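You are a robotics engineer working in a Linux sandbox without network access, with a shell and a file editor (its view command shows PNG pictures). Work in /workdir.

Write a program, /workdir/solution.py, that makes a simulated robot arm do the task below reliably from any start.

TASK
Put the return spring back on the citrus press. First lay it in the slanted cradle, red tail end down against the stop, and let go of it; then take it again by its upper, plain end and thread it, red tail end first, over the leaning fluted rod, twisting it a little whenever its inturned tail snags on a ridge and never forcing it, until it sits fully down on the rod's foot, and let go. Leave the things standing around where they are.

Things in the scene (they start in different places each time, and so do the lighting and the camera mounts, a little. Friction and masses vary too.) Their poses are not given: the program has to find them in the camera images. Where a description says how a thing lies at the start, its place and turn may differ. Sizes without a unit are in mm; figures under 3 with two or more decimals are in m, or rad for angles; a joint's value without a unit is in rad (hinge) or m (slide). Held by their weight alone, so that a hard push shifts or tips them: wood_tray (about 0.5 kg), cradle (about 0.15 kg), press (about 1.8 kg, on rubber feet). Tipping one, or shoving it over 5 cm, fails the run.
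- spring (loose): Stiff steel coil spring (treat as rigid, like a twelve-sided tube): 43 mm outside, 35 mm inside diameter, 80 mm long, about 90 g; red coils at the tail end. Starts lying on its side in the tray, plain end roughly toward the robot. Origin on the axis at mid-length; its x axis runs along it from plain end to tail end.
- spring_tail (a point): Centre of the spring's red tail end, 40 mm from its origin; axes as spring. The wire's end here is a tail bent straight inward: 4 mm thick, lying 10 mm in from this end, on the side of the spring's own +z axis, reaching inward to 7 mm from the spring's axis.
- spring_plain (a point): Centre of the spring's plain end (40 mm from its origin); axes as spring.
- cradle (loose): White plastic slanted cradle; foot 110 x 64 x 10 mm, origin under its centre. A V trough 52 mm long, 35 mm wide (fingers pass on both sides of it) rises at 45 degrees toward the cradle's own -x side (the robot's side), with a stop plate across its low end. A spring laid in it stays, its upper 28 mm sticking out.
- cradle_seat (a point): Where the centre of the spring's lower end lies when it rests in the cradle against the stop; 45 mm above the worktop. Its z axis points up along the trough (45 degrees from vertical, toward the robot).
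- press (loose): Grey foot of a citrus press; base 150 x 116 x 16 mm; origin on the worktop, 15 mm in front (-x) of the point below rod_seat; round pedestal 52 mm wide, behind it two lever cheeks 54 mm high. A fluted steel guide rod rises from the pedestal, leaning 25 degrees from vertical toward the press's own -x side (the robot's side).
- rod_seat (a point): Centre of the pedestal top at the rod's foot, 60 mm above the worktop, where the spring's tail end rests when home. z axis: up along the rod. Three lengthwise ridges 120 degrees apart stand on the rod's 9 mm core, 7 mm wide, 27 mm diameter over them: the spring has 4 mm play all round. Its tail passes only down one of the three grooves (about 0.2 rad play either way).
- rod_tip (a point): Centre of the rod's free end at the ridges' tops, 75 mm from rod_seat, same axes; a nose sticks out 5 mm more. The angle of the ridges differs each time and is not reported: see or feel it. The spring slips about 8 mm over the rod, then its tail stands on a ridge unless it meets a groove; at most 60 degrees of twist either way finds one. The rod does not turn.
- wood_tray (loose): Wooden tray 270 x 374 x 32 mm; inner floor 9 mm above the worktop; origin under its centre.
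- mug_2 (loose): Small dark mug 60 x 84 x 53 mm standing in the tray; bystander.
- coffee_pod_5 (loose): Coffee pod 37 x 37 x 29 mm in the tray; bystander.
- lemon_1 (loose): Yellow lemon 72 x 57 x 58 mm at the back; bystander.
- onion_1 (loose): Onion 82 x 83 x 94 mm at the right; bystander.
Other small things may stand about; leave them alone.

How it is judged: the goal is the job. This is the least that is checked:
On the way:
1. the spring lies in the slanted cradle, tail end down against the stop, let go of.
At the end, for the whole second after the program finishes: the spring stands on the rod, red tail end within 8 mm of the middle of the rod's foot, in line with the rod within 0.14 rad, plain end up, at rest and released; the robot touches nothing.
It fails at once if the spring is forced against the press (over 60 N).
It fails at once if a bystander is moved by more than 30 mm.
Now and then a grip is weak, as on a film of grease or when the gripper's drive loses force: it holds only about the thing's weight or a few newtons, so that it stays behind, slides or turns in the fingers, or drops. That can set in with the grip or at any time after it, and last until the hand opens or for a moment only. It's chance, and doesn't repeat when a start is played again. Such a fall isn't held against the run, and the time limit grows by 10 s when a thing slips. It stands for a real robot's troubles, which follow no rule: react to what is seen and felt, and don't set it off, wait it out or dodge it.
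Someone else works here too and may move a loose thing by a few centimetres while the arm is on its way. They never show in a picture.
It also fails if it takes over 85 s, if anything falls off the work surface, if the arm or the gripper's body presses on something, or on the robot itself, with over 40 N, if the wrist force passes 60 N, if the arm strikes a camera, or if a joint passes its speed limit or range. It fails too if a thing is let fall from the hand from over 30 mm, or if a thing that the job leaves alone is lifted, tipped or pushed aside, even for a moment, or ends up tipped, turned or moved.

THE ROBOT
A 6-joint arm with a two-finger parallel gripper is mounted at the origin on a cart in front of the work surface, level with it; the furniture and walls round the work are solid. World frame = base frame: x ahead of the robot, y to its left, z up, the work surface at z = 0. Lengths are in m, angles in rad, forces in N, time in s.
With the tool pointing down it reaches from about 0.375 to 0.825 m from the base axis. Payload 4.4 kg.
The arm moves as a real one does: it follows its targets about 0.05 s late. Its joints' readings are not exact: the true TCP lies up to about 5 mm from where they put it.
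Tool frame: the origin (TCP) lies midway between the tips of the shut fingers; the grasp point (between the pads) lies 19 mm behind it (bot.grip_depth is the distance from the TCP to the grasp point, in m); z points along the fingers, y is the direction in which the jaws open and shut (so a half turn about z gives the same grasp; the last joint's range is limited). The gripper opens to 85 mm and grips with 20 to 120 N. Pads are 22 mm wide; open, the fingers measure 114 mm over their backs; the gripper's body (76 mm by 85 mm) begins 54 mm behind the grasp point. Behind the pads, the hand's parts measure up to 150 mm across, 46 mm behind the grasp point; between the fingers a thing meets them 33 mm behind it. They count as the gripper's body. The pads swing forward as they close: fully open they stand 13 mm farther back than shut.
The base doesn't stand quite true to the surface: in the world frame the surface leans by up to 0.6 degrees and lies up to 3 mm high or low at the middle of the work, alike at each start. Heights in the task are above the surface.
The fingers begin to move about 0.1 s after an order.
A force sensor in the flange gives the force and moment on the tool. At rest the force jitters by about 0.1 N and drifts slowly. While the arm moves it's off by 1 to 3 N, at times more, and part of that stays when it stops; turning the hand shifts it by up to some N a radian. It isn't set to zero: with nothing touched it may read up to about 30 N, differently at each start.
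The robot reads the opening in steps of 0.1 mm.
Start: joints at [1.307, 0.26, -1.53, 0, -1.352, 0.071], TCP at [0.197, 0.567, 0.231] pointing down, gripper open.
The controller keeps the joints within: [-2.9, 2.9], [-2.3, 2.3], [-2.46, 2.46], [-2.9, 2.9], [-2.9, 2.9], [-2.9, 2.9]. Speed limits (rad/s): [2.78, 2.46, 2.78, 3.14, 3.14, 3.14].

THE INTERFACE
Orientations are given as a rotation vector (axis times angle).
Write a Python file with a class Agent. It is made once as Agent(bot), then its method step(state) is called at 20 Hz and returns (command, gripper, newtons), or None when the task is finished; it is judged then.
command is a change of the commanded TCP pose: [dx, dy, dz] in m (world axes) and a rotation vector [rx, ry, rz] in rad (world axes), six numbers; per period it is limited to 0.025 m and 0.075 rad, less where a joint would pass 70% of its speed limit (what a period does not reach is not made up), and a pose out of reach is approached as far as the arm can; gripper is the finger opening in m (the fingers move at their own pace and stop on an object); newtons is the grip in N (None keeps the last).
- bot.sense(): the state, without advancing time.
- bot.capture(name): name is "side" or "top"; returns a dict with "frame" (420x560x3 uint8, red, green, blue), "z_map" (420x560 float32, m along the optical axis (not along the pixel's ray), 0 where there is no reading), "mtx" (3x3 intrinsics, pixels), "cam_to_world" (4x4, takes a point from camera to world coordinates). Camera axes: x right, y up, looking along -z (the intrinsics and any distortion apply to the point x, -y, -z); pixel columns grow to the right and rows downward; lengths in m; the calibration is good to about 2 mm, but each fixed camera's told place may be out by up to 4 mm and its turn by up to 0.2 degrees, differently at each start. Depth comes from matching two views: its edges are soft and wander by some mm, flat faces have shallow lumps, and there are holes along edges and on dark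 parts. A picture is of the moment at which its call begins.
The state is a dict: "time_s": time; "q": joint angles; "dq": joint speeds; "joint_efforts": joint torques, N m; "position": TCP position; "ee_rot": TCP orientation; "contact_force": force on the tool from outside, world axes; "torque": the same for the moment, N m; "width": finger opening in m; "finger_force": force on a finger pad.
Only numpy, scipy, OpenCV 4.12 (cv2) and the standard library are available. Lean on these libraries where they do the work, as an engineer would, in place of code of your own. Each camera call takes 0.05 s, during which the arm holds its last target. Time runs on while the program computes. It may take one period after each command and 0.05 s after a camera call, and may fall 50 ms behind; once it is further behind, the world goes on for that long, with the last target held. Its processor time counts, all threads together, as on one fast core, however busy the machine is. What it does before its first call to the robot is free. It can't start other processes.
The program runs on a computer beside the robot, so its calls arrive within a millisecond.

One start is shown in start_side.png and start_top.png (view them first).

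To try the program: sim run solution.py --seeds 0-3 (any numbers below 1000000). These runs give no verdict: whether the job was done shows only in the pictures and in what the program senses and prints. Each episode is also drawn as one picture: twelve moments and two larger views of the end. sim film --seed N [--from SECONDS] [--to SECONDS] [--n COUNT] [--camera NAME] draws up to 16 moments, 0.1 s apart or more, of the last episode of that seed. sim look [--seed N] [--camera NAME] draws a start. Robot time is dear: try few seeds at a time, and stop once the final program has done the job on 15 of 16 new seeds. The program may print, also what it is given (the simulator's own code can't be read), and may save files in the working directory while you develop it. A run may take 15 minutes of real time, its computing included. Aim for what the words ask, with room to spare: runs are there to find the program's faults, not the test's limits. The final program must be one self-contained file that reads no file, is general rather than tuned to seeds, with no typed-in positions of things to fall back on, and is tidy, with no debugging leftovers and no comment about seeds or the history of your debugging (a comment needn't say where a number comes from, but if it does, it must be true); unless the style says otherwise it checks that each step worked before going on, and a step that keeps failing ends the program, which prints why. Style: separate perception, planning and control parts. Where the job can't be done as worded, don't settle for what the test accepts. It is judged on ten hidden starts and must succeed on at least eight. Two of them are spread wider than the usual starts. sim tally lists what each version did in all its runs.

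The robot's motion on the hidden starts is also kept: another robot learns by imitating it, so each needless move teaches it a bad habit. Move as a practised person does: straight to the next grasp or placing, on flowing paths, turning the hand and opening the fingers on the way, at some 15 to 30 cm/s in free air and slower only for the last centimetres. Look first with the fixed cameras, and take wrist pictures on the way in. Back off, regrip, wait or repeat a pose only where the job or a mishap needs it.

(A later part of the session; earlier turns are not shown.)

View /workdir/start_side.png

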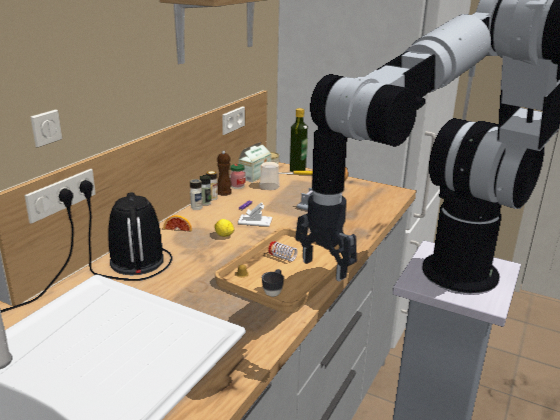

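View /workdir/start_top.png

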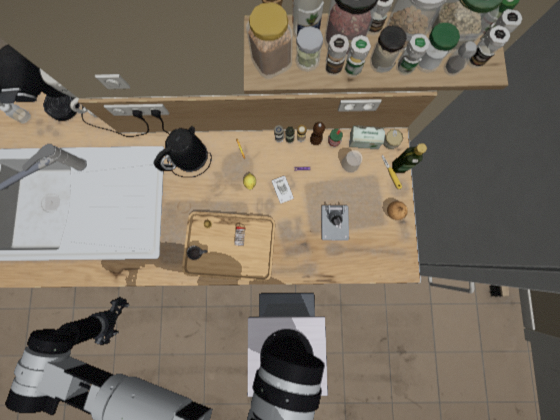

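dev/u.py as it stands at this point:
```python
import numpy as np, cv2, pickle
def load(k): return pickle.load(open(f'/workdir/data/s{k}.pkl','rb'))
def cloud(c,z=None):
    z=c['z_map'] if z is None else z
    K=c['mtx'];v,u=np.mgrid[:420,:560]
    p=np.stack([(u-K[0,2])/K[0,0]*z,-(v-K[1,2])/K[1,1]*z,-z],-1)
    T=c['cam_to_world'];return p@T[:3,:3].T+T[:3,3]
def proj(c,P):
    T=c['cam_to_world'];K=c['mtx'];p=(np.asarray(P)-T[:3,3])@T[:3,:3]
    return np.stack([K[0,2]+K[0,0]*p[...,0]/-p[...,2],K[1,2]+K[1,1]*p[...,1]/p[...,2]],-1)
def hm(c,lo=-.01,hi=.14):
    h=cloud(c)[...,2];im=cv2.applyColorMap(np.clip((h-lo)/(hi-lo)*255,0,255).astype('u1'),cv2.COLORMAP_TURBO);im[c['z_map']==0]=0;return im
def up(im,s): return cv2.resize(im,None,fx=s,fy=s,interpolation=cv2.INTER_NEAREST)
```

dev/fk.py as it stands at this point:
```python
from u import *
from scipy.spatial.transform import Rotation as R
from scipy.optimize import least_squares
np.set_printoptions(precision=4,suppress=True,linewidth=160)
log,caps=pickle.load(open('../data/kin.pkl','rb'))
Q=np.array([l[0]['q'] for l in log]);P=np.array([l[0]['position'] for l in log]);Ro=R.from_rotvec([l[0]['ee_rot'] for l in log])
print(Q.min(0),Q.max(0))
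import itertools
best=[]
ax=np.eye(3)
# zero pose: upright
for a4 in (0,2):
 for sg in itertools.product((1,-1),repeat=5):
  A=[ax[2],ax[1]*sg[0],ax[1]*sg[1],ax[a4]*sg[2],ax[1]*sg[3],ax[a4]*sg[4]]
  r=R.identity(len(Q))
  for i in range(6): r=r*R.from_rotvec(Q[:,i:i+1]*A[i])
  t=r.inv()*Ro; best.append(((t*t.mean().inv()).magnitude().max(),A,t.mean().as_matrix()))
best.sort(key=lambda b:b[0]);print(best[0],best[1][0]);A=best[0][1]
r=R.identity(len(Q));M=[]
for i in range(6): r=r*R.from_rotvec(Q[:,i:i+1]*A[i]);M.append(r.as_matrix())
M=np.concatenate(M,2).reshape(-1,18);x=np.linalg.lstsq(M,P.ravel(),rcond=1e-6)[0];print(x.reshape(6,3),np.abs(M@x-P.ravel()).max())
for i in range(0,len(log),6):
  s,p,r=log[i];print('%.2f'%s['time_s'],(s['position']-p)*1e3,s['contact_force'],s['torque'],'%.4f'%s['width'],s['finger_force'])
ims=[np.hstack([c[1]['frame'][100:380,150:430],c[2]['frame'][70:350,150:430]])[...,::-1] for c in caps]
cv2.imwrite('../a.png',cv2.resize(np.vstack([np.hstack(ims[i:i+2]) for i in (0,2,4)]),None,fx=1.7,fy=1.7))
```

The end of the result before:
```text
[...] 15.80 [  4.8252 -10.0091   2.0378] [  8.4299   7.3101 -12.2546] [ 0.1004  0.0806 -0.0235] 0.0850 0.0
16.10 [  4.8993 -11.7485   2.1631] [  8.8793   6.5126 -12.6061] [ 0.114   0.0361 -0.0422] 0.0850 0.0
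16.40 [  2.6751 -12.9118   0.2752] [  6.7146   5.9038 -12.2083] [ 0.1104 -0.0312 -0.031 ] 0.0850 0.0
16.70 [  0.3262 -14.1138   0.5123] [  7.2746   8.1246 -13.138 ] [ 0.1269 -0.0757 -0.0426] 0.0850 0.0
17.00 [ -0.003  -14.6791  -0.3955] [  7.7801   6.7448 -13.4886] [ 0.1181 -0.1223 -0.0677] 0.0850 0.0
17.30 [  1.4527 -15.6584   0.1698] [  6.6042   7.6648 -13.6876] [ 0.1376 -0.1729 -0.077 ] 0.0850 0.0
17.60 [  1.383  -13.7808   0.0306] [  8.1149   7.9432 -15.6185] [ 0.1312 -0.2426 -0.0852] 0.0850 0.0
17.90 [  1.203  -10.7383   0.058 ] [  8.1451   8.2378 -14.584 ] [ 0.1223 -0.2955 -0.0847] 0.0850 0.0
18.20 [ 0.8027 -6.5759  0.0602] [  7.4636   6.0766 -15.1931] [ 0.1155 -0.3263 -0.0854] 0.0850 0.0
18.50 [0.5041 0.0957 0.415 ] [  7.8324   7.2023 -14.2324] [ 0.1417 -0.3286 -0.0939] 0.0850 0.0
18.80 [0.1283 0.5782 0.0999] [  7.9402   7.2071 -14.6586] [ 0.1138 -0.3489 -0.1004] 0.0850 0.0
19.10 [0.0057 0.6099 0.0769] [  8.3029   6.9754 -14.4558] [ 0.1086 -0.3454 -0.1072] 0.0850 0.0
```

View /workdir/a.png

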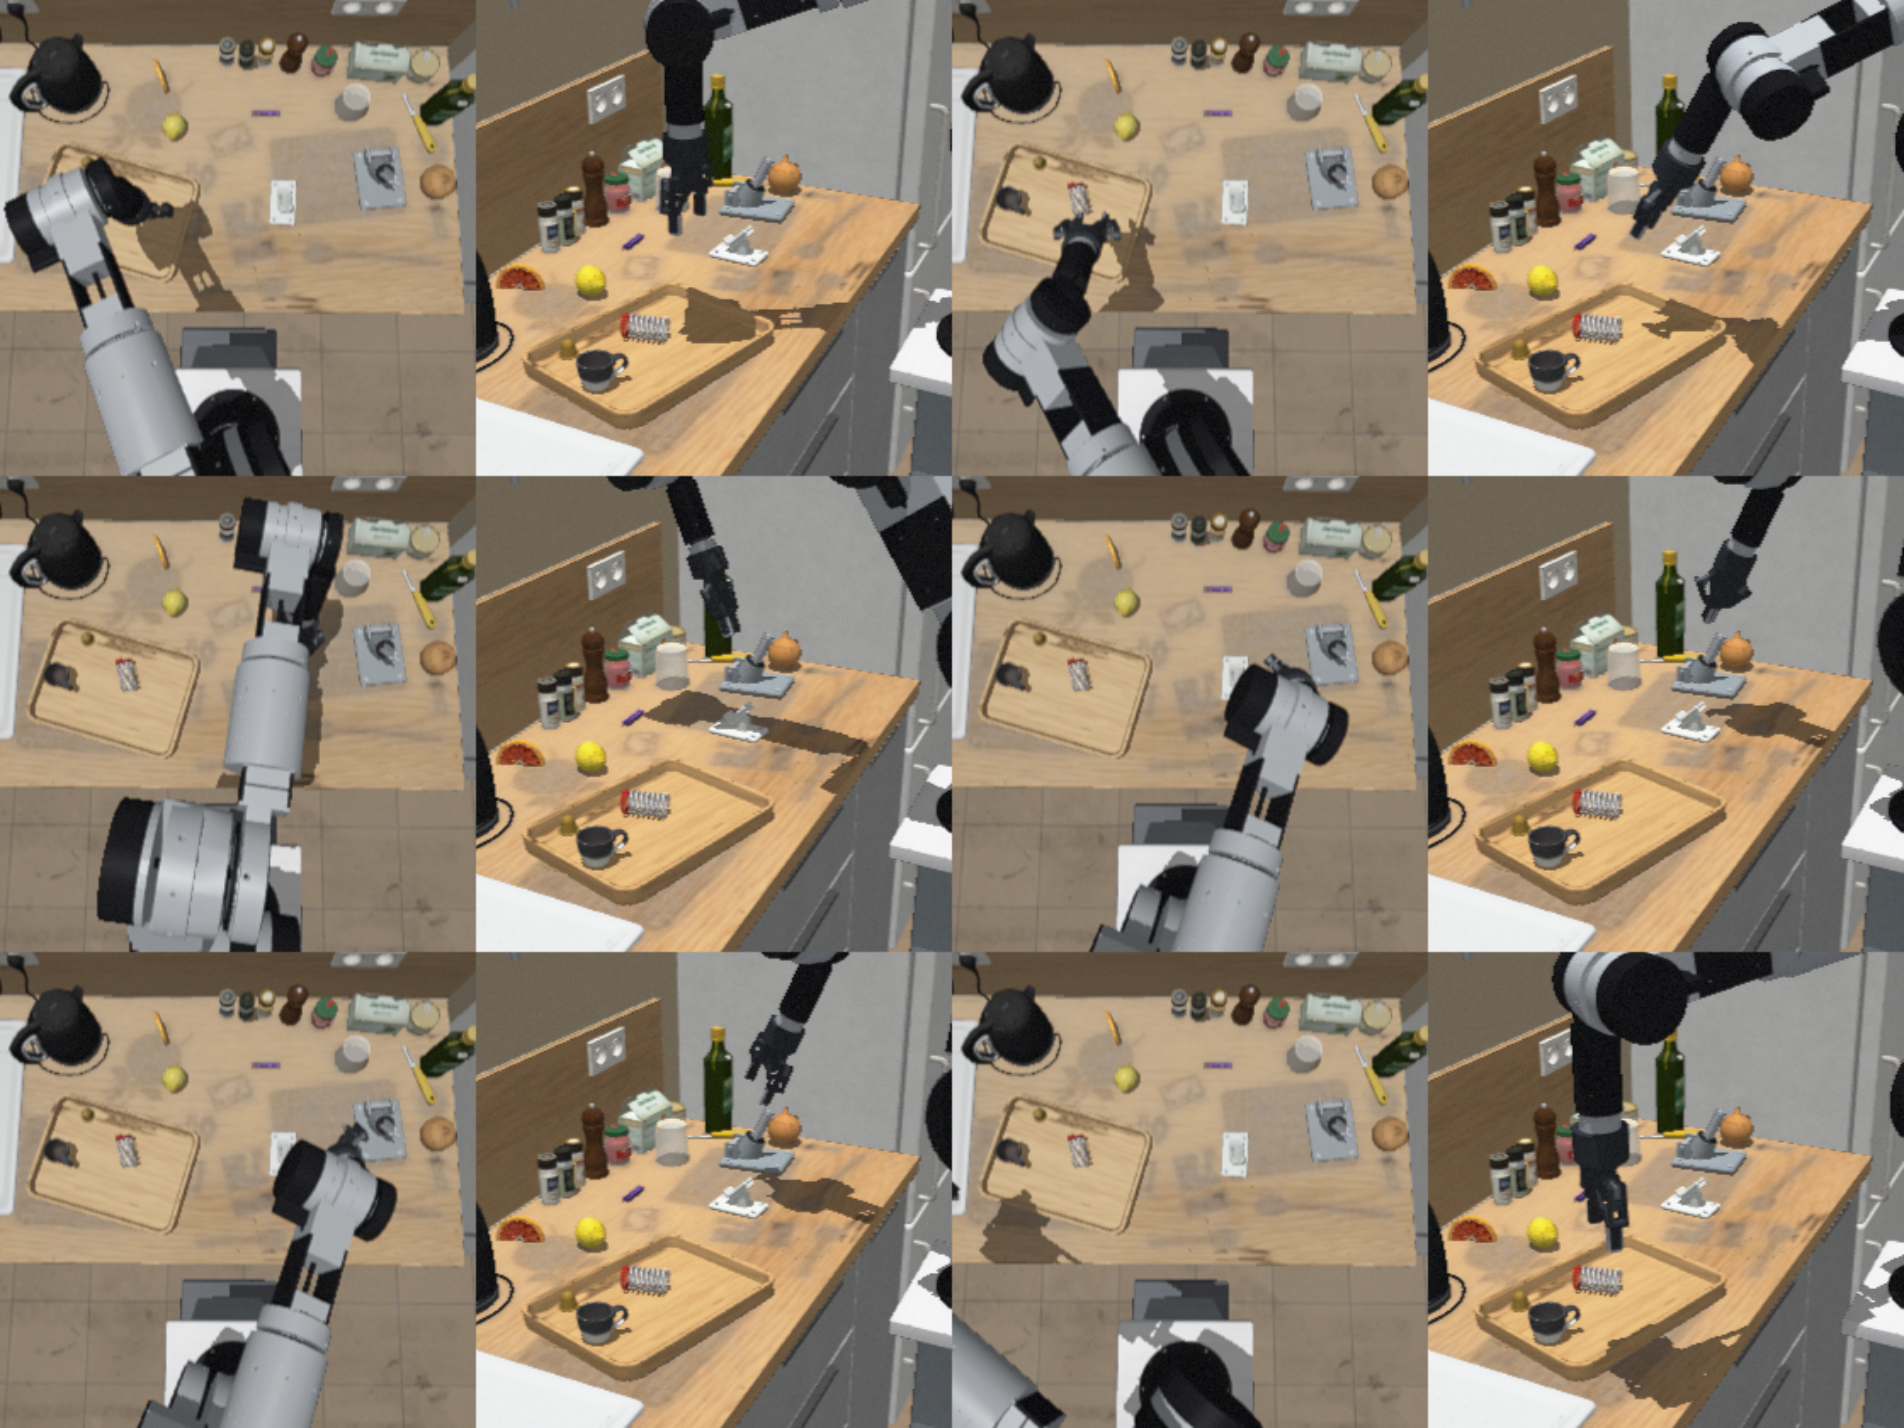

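```bash
cd /workdir/dev; cat > v2.py <<'E'
from u import *
np.set_printoptions(precision=4,suppress=True,linewidth=160)
log,caps=pickle.load(open('../data/kin.pkl','rb'))
def cr(c,P,h=26,s=10):
    u,v=proj(c,P).round().astype(int);return up(c['frame'][v-h:v+h,u-h:u+h,::-1],s)
t,s=caps[0][1],caps[2][2]; t=caps[5][1]; s=caps[0][2]
Ps=[[.62,.27,.03],[.615,-.13,.03],[.665,-.39,.05]]
def ft(im): 
    f=im.astype(float);return np.repeat(np.clip((f[...,2]-2*f[...,1]+f[...,0])*1.5+60,0,255)[...,None],3,2).astype('u1')
def fs(im): 
    f=im.astype(float);return np.repeat(np.clip((f[...,2]-f[...,0])/(f.sum(2)+1)*900+60,0,255)[...,None],3,2).astype('u1')
a=np.vstack([np.hstack([cr(c,P) for P in Ps]) for c in (t,s)])
cv2.imwrite('../a.png',a);cv2.imwrite('../b.png',np.vstack([ft(a),fs(a)])[::2,::2])
for k in range(8):
  d=load(k)
  for n in('top','side'):
    c=d[n][0];P=cloud(c)[c['z_map']>0];P=P[(P[:,0]>.36)&(P[:,0]<.85)&(abs(P[:,1])<.55)&(abs(P[:,2])<.02)]
    m=np.ones(len(P),bool);A=np.c_[P[:,0]-.6,P[:,1],np.ones(len(P))]
    for th in(.008,.006,.005,.005,.005): x=np.linalg.lstsq(A[m],P[m,2])[0];m=abs(A@x-P[:,2])<th
    print(n,x*1e3,end=' ')
  print()
E
python3 v2.py
```

View /workdir/a.png

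View /workdir/b.png

```text
top [-4.3265  9.188   2.9863] side [-3.9451  1.7753  2.8375] 
top [0.1624 6.9912 3.9661] side [2.6513 4.7484 7.7898] 
top [ 4.938  11.5382  5.0933] side [-7.9631 14.676  -2.79  ] 
top [-2.5114  9.6349  1.3393] side [-13.6684  13.3872  -6.6832] 
top [ 3.7491  9.1836 -4.8499] side [8.4065 5.8822 1.1553] 
top [-5.9905  7.8492 -2.6921] side [-12.7602   5.7377  -4.5702] 
top [0.2467 3.5356 2.7819] side [-2.3058  5.2529  6.835 ] 
top [-2.846  12.2453 -2.7831] side [-8.392   7.8535  4.4578]
```

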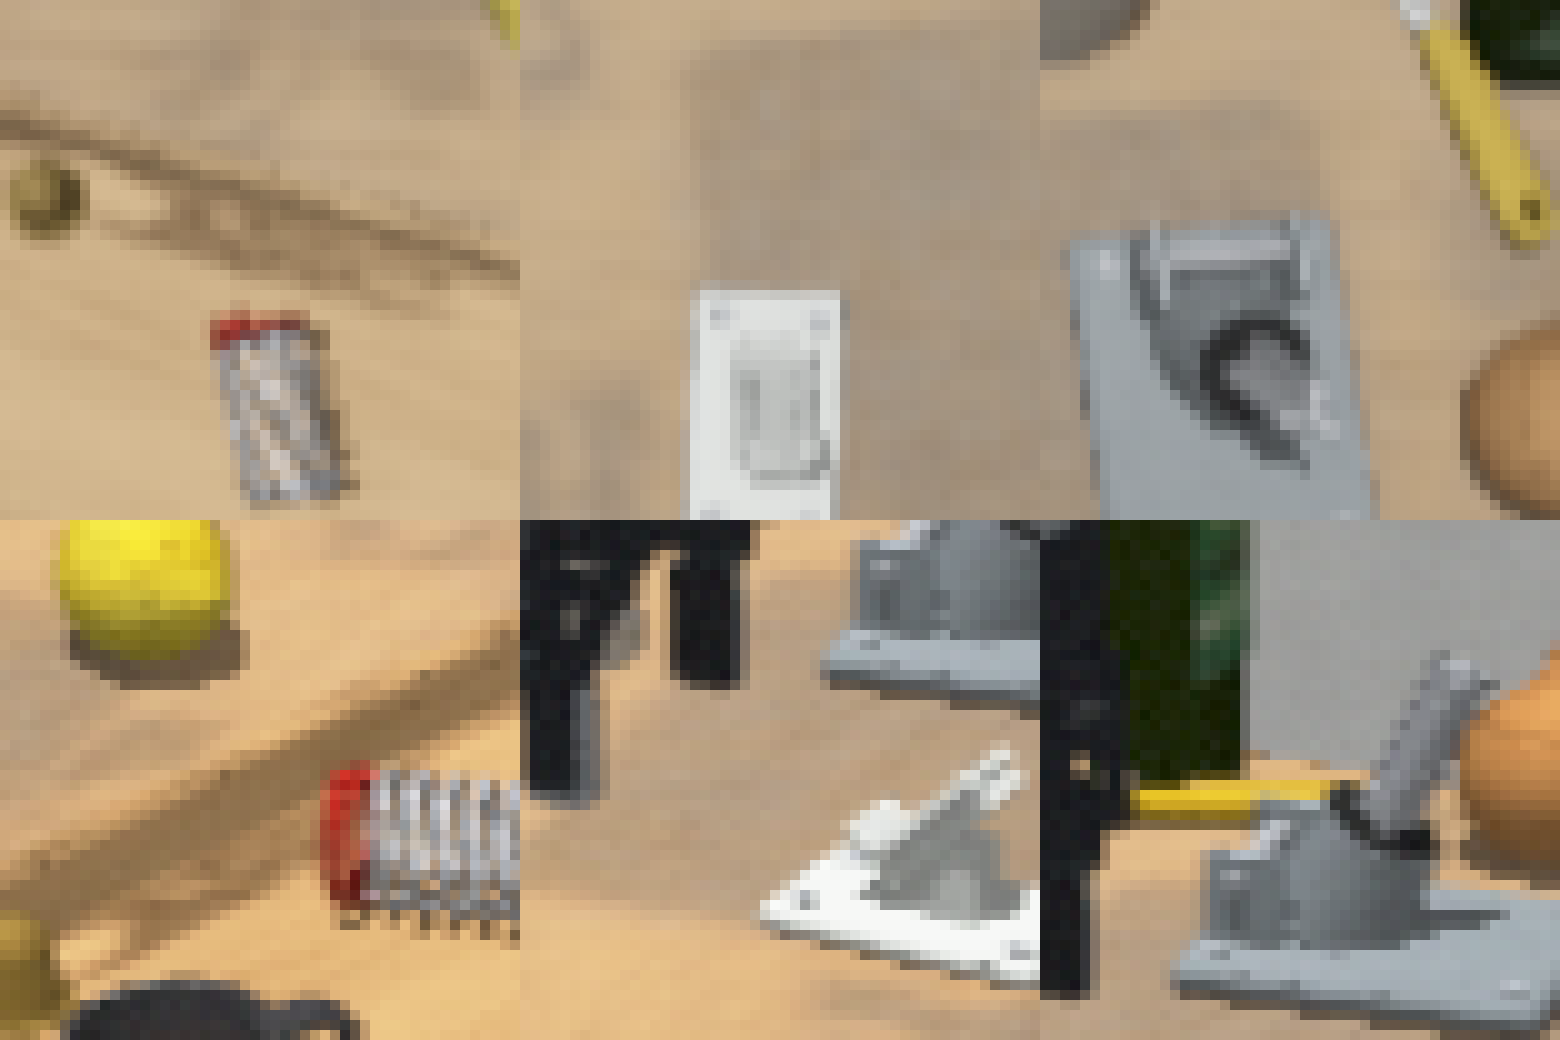

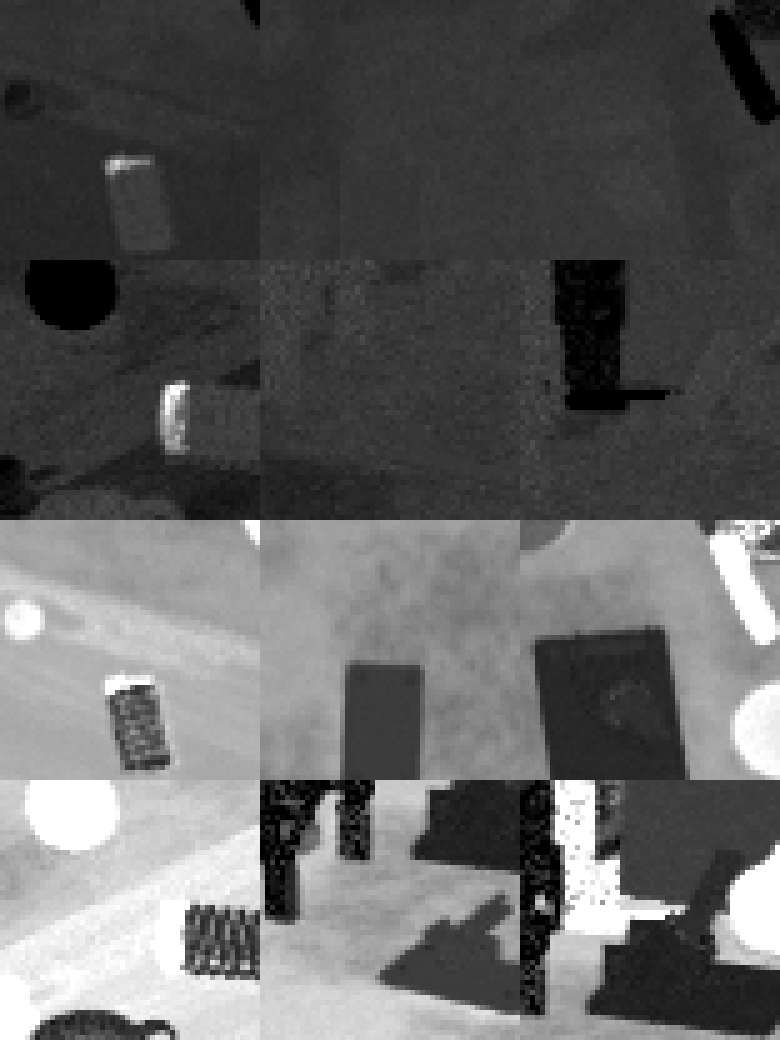

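```bash
cd /workdir/dev; cat > ik.py <<'E'
import numpy as np
from scipy.spatial.transform import Rotation as R
np.set_printoptions(precision=2,suppress=True,linewidth=160)
AX=np.array([[0,0,1],[0,1,0],[0,-1,0],[0,0,1],[0,-1,0],[0,0,1.]])
LK=np.array([[0,0,.3451],[0,0,.3758],[0,.021,.5142],[0,-.0638,0],[0,0,.3652],[0,0,0]])
def fk(q):
    Rs=R.from_rotvec(AX*q[:,None]).as_matrix();M=np.eye(3);p=np.zeros(3);ax=[];o=[]
    for i in range(6):
        ax.append(M@AX[i]);o.append(p);M=M@Rs[i];p=p+M@LK[i]
    ax=np.array(ax);return p,M@np.diag([-1,-1,1]),np.vstack([np.cross(ax,p-np.array(o)).T,ax.T])
def ik(p,M,q):
    for i in range(60):
        a,B,J=fk(q);e=np.r_[p-a,R.from_matrix(M@B.T).as_rotvec()]
        if abs(e).max()<1e-4:break
        d=J.T@np.linalg.solve(J@J.T+1e-4*np.eye(6),e);q=q+d*min(1,.3/abs(d).max())
    return q,abs(e).max(),np.linalg.svd(J*np.array([1,1,1,.3,.3,.3])[:,None])[1][-1]
if __name__=='__main__':
  q0=np.array([1.30718979e+00,2.60507257e-01,-1.53043176e+00,7.87608763e-05,-1.35169765e+00,7.12795244e-02])
  print(fk(q0)[:2],R.from_rotvec([2.56003350e+00,1.81989911e+00,-1.34217237e-03]).as_matrix())
  D=lambda yaw,t:(R.from_euler('z',yaw)*R.from_euler('y',-t)*R.from_euler('x',np.pi)).as_matrix()
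  for p in([.47,-.2,.085],[.5,-.1,.085],[.58,-.1,.085],[.65,-.1,.085],[.47,-.1,.2],[.45,.25,.03]):
   for t in(0,10,20,25,30,35,45):
    q,e,s=ik(np.array(p),D(0,np.radians(t)),np.array([0,.26,-1.53,0,-1.35,0]));print(p,t,q,'%.4f %.3f'%(e,s))
E
python3 ik.py
```

```text
(array([0.2 , 0.57, 0.23]), array([[ 0.33,  0.94, -0.  ],
       [ 0.94, -0.33, -0.  ],
       [-0.  , -0.  , -1.  ]])) [[ 0.33  0.94 -0.  ]
 [ 0.94 -0.33 -0.  ]
 [-0.   -0.   -1.  ]]
[0.47, -0.2, 0.085] 0 [-0.32  0.18 -1.93  0.   -1.03 -0.32] 0.0000 0.134
[0.47, -0.2, 0.085] 10 [-0.36  0.05 -2.08  0.08 -0.85 -0.41] 0.0000 0.108
[0.47, -0.2, 0.085] 20 [-0.42 -0.07 -2.22  0.22 -0.69 -0.57] 0.0000 0.082
[0.47, -0.2, 0.085] 25 [-0.46 -0.12 -2.28  0.33 -0.61 -0.7 ] 0.0000 0.071
[0.47, -0.2, 0.085] 30 [-0.51 -0.16 -2.33  0.48 -0.55 -0.86] 0.0000 0.062
[0.47, -0.2, 0.085] 35 [-0.57 -0.18 -2.37  0.67 -0.52 -1.09] 0.0000 0.056
[0.47, -0.2, 0.085] 45 [-0.74 -0.19 -2.44  1.15 -0.55 -1.66] 0.0000 0.056
[0.5, -0.1, 0.085] 0 [-0.11  0.18 -1.93 -0.   -1.03 -0.11] 0.0000 0.134
[0.5, -0.1, 0.085] 10 [-0.13  0.03 -2.1   0.03 -0.83 -0.15] 0.0000 0.106
[0.5, -0.1, 0.085] 20 [-0.15 -0.1  -2.26  0.09 -0.64 -0.21] 0.0000 0.076
[0.5, -0.1, 0.085] 25 [-0.16 -0.16 -2.34  0.14 -0.54 -0.27] 0.0000 0.062
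[0.5, -0.1, 0.085] 30 [-0.18 -0.21 -2.41  0.21 -0.44 -0.35] 0.0000 0.048
[0.5, -0.1, 0.085] 35 [-0.2  -0.25 -2.47  0.35 -0.35 -0.5 ] 0.0000 0.036
[0.5, -0.1, 0.085] 45 [-0.35 -0.29 -2.53  1.04 -0.28 -1.27] 0.0001 0.026
[0.58, -0.1, 0.085] 0 [-0.1   0.37 -1.7  -0.   -1.07 -0.1 ] 0.0000 0.134
[0.58, -0.1, 0.085] 10 [-0.11  0.23 -1.89  0.03 -0.86 -0.12] 0.0000 0.115
[0.58, -0.1, 0.085] 20 [-0.12  0.11 -2.06  0.07 -0.63 -0.18] 0.0000 0.083
[0.58, -0.1, 0.085] 25 [-0.13  0.06 -2.14  0.11 -0.52 -0.22] 0.0000 0.066
[0.58, -0.1, 0.085] 30 [-0.14  0.01 -2.21  0.18 -0.41 -0.29] 0.0000 0.051
[0.58, -0.1, 0.085] 35 [-0.16 -0.02 -2.27  0.31 -0.3  -0.43] 0.0000 0.037
[0.58, -0.1, 0.085] 45 [-0.28 -0.05 -2.32  1.11 -0.22 -1.3 ] 0.0000 0.024
[0.65, -0.1, 0.085] 0 [-0.09  0.53 -1.48 -0.   -1.13 -0.09] 0.0000 0.125
[0.65, -0.1, 0.085] 10 [-0.1   0.39 -1.68  0.02 -0.9  -0.11] 0.0000 0.122
[0.65, -0.1, 0.085] 20 [-0.11  0.27 -1.87  0.06 -0.66 -0.15] 0.0000 0.090
[0.65, -0.1, 0.085] 25 [-0.11  0.22 -1.95  0.09 -0.54 -0.19] 0.0000 0.073
[0.65, -0.1, 0.085] 30 [-0.12  0.18 -2.02  0.15 -0.42 -0.24] 0.0000 0.056
[0.65, -0.1, 0.085] 35 [-0.13  0.15 -2.09  0.26 -0.3  -0.36] 0.0000 0.040
[0.65, -0.1, 0.085] 45 [-0.22  0.13 -2.15  1.03 -0.18 -1.18] 0.0000 0.022
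[0.47, -0.1, 0.2] 0 [-0.12 -0.03 -1.91 -0.   -1.26 -0.12] 0.0000 0.143
[0.47, -0.1, 0.2] 10 [-0.14 -0.2  -2.07  0.03 -1.1  -0.15] 0.0000 0.120
[0.47, -0.1, 0.2] 20 [-0.16 -0.37 -2.23  0.07 -0.93 -0.19] 0.0001 0.094
[0.47, -0.1, 0.2] 25 [-0.18 -0.45 -2.31  0.1  -0.85 -0.23] 0.0000 0.082
[0.47, -0.1, 0.2] 30 [-0.2  -0.53 -2.38  0.14 -0.77 -0.27] 0.0000 0.070
[0.47, -0.1, 0.2] 35 [-0.22 -0.61 -2.46  0.19 -0.7  -0.33] 0.0000 0.059
[0.47, -0.1, 0.2] 45 [-0.28 -0.76 -2.6   0.37 -0.56 -0.51] 0.0000 0.039
[0.45, 0.25, 0.03] 0 [ 0.59  0.28 -1.94 -0.   -0.92  0.59] 0.0001 0.127
[0.45, 0.25, 0.03] 10 [ 0.67  0.16 -2.12 -0.16 -0.73  0.78] 0.0000 0.099
[0.45, 0.25, 0.03] 20 [ 0.74  0.07 -2.29 -0.45 -0.56  1.1 ] 0.0000 0.073
[0.45, 0.25, 0.03] 25 [ 0.78  0.04 -2.38 -0.67 -0.5   1.34] 0.0000 0.062
[0.45, 0.25, 0.03] 30 [ 0.8   0.03 -2.46 -0.95 -0.45  1.62] 0.0000 0.054
[0.45, 0.25, 0.03] 35 [ 0.8   0.02 -2.52 -1.27 -0.44  1.94] 0.0000 0.049
[0.45, 0.25, 0.03] 45 [ 0.8   0.07 -2.6  -1.81 -0.55  2.48] 0.0000 0.053
```

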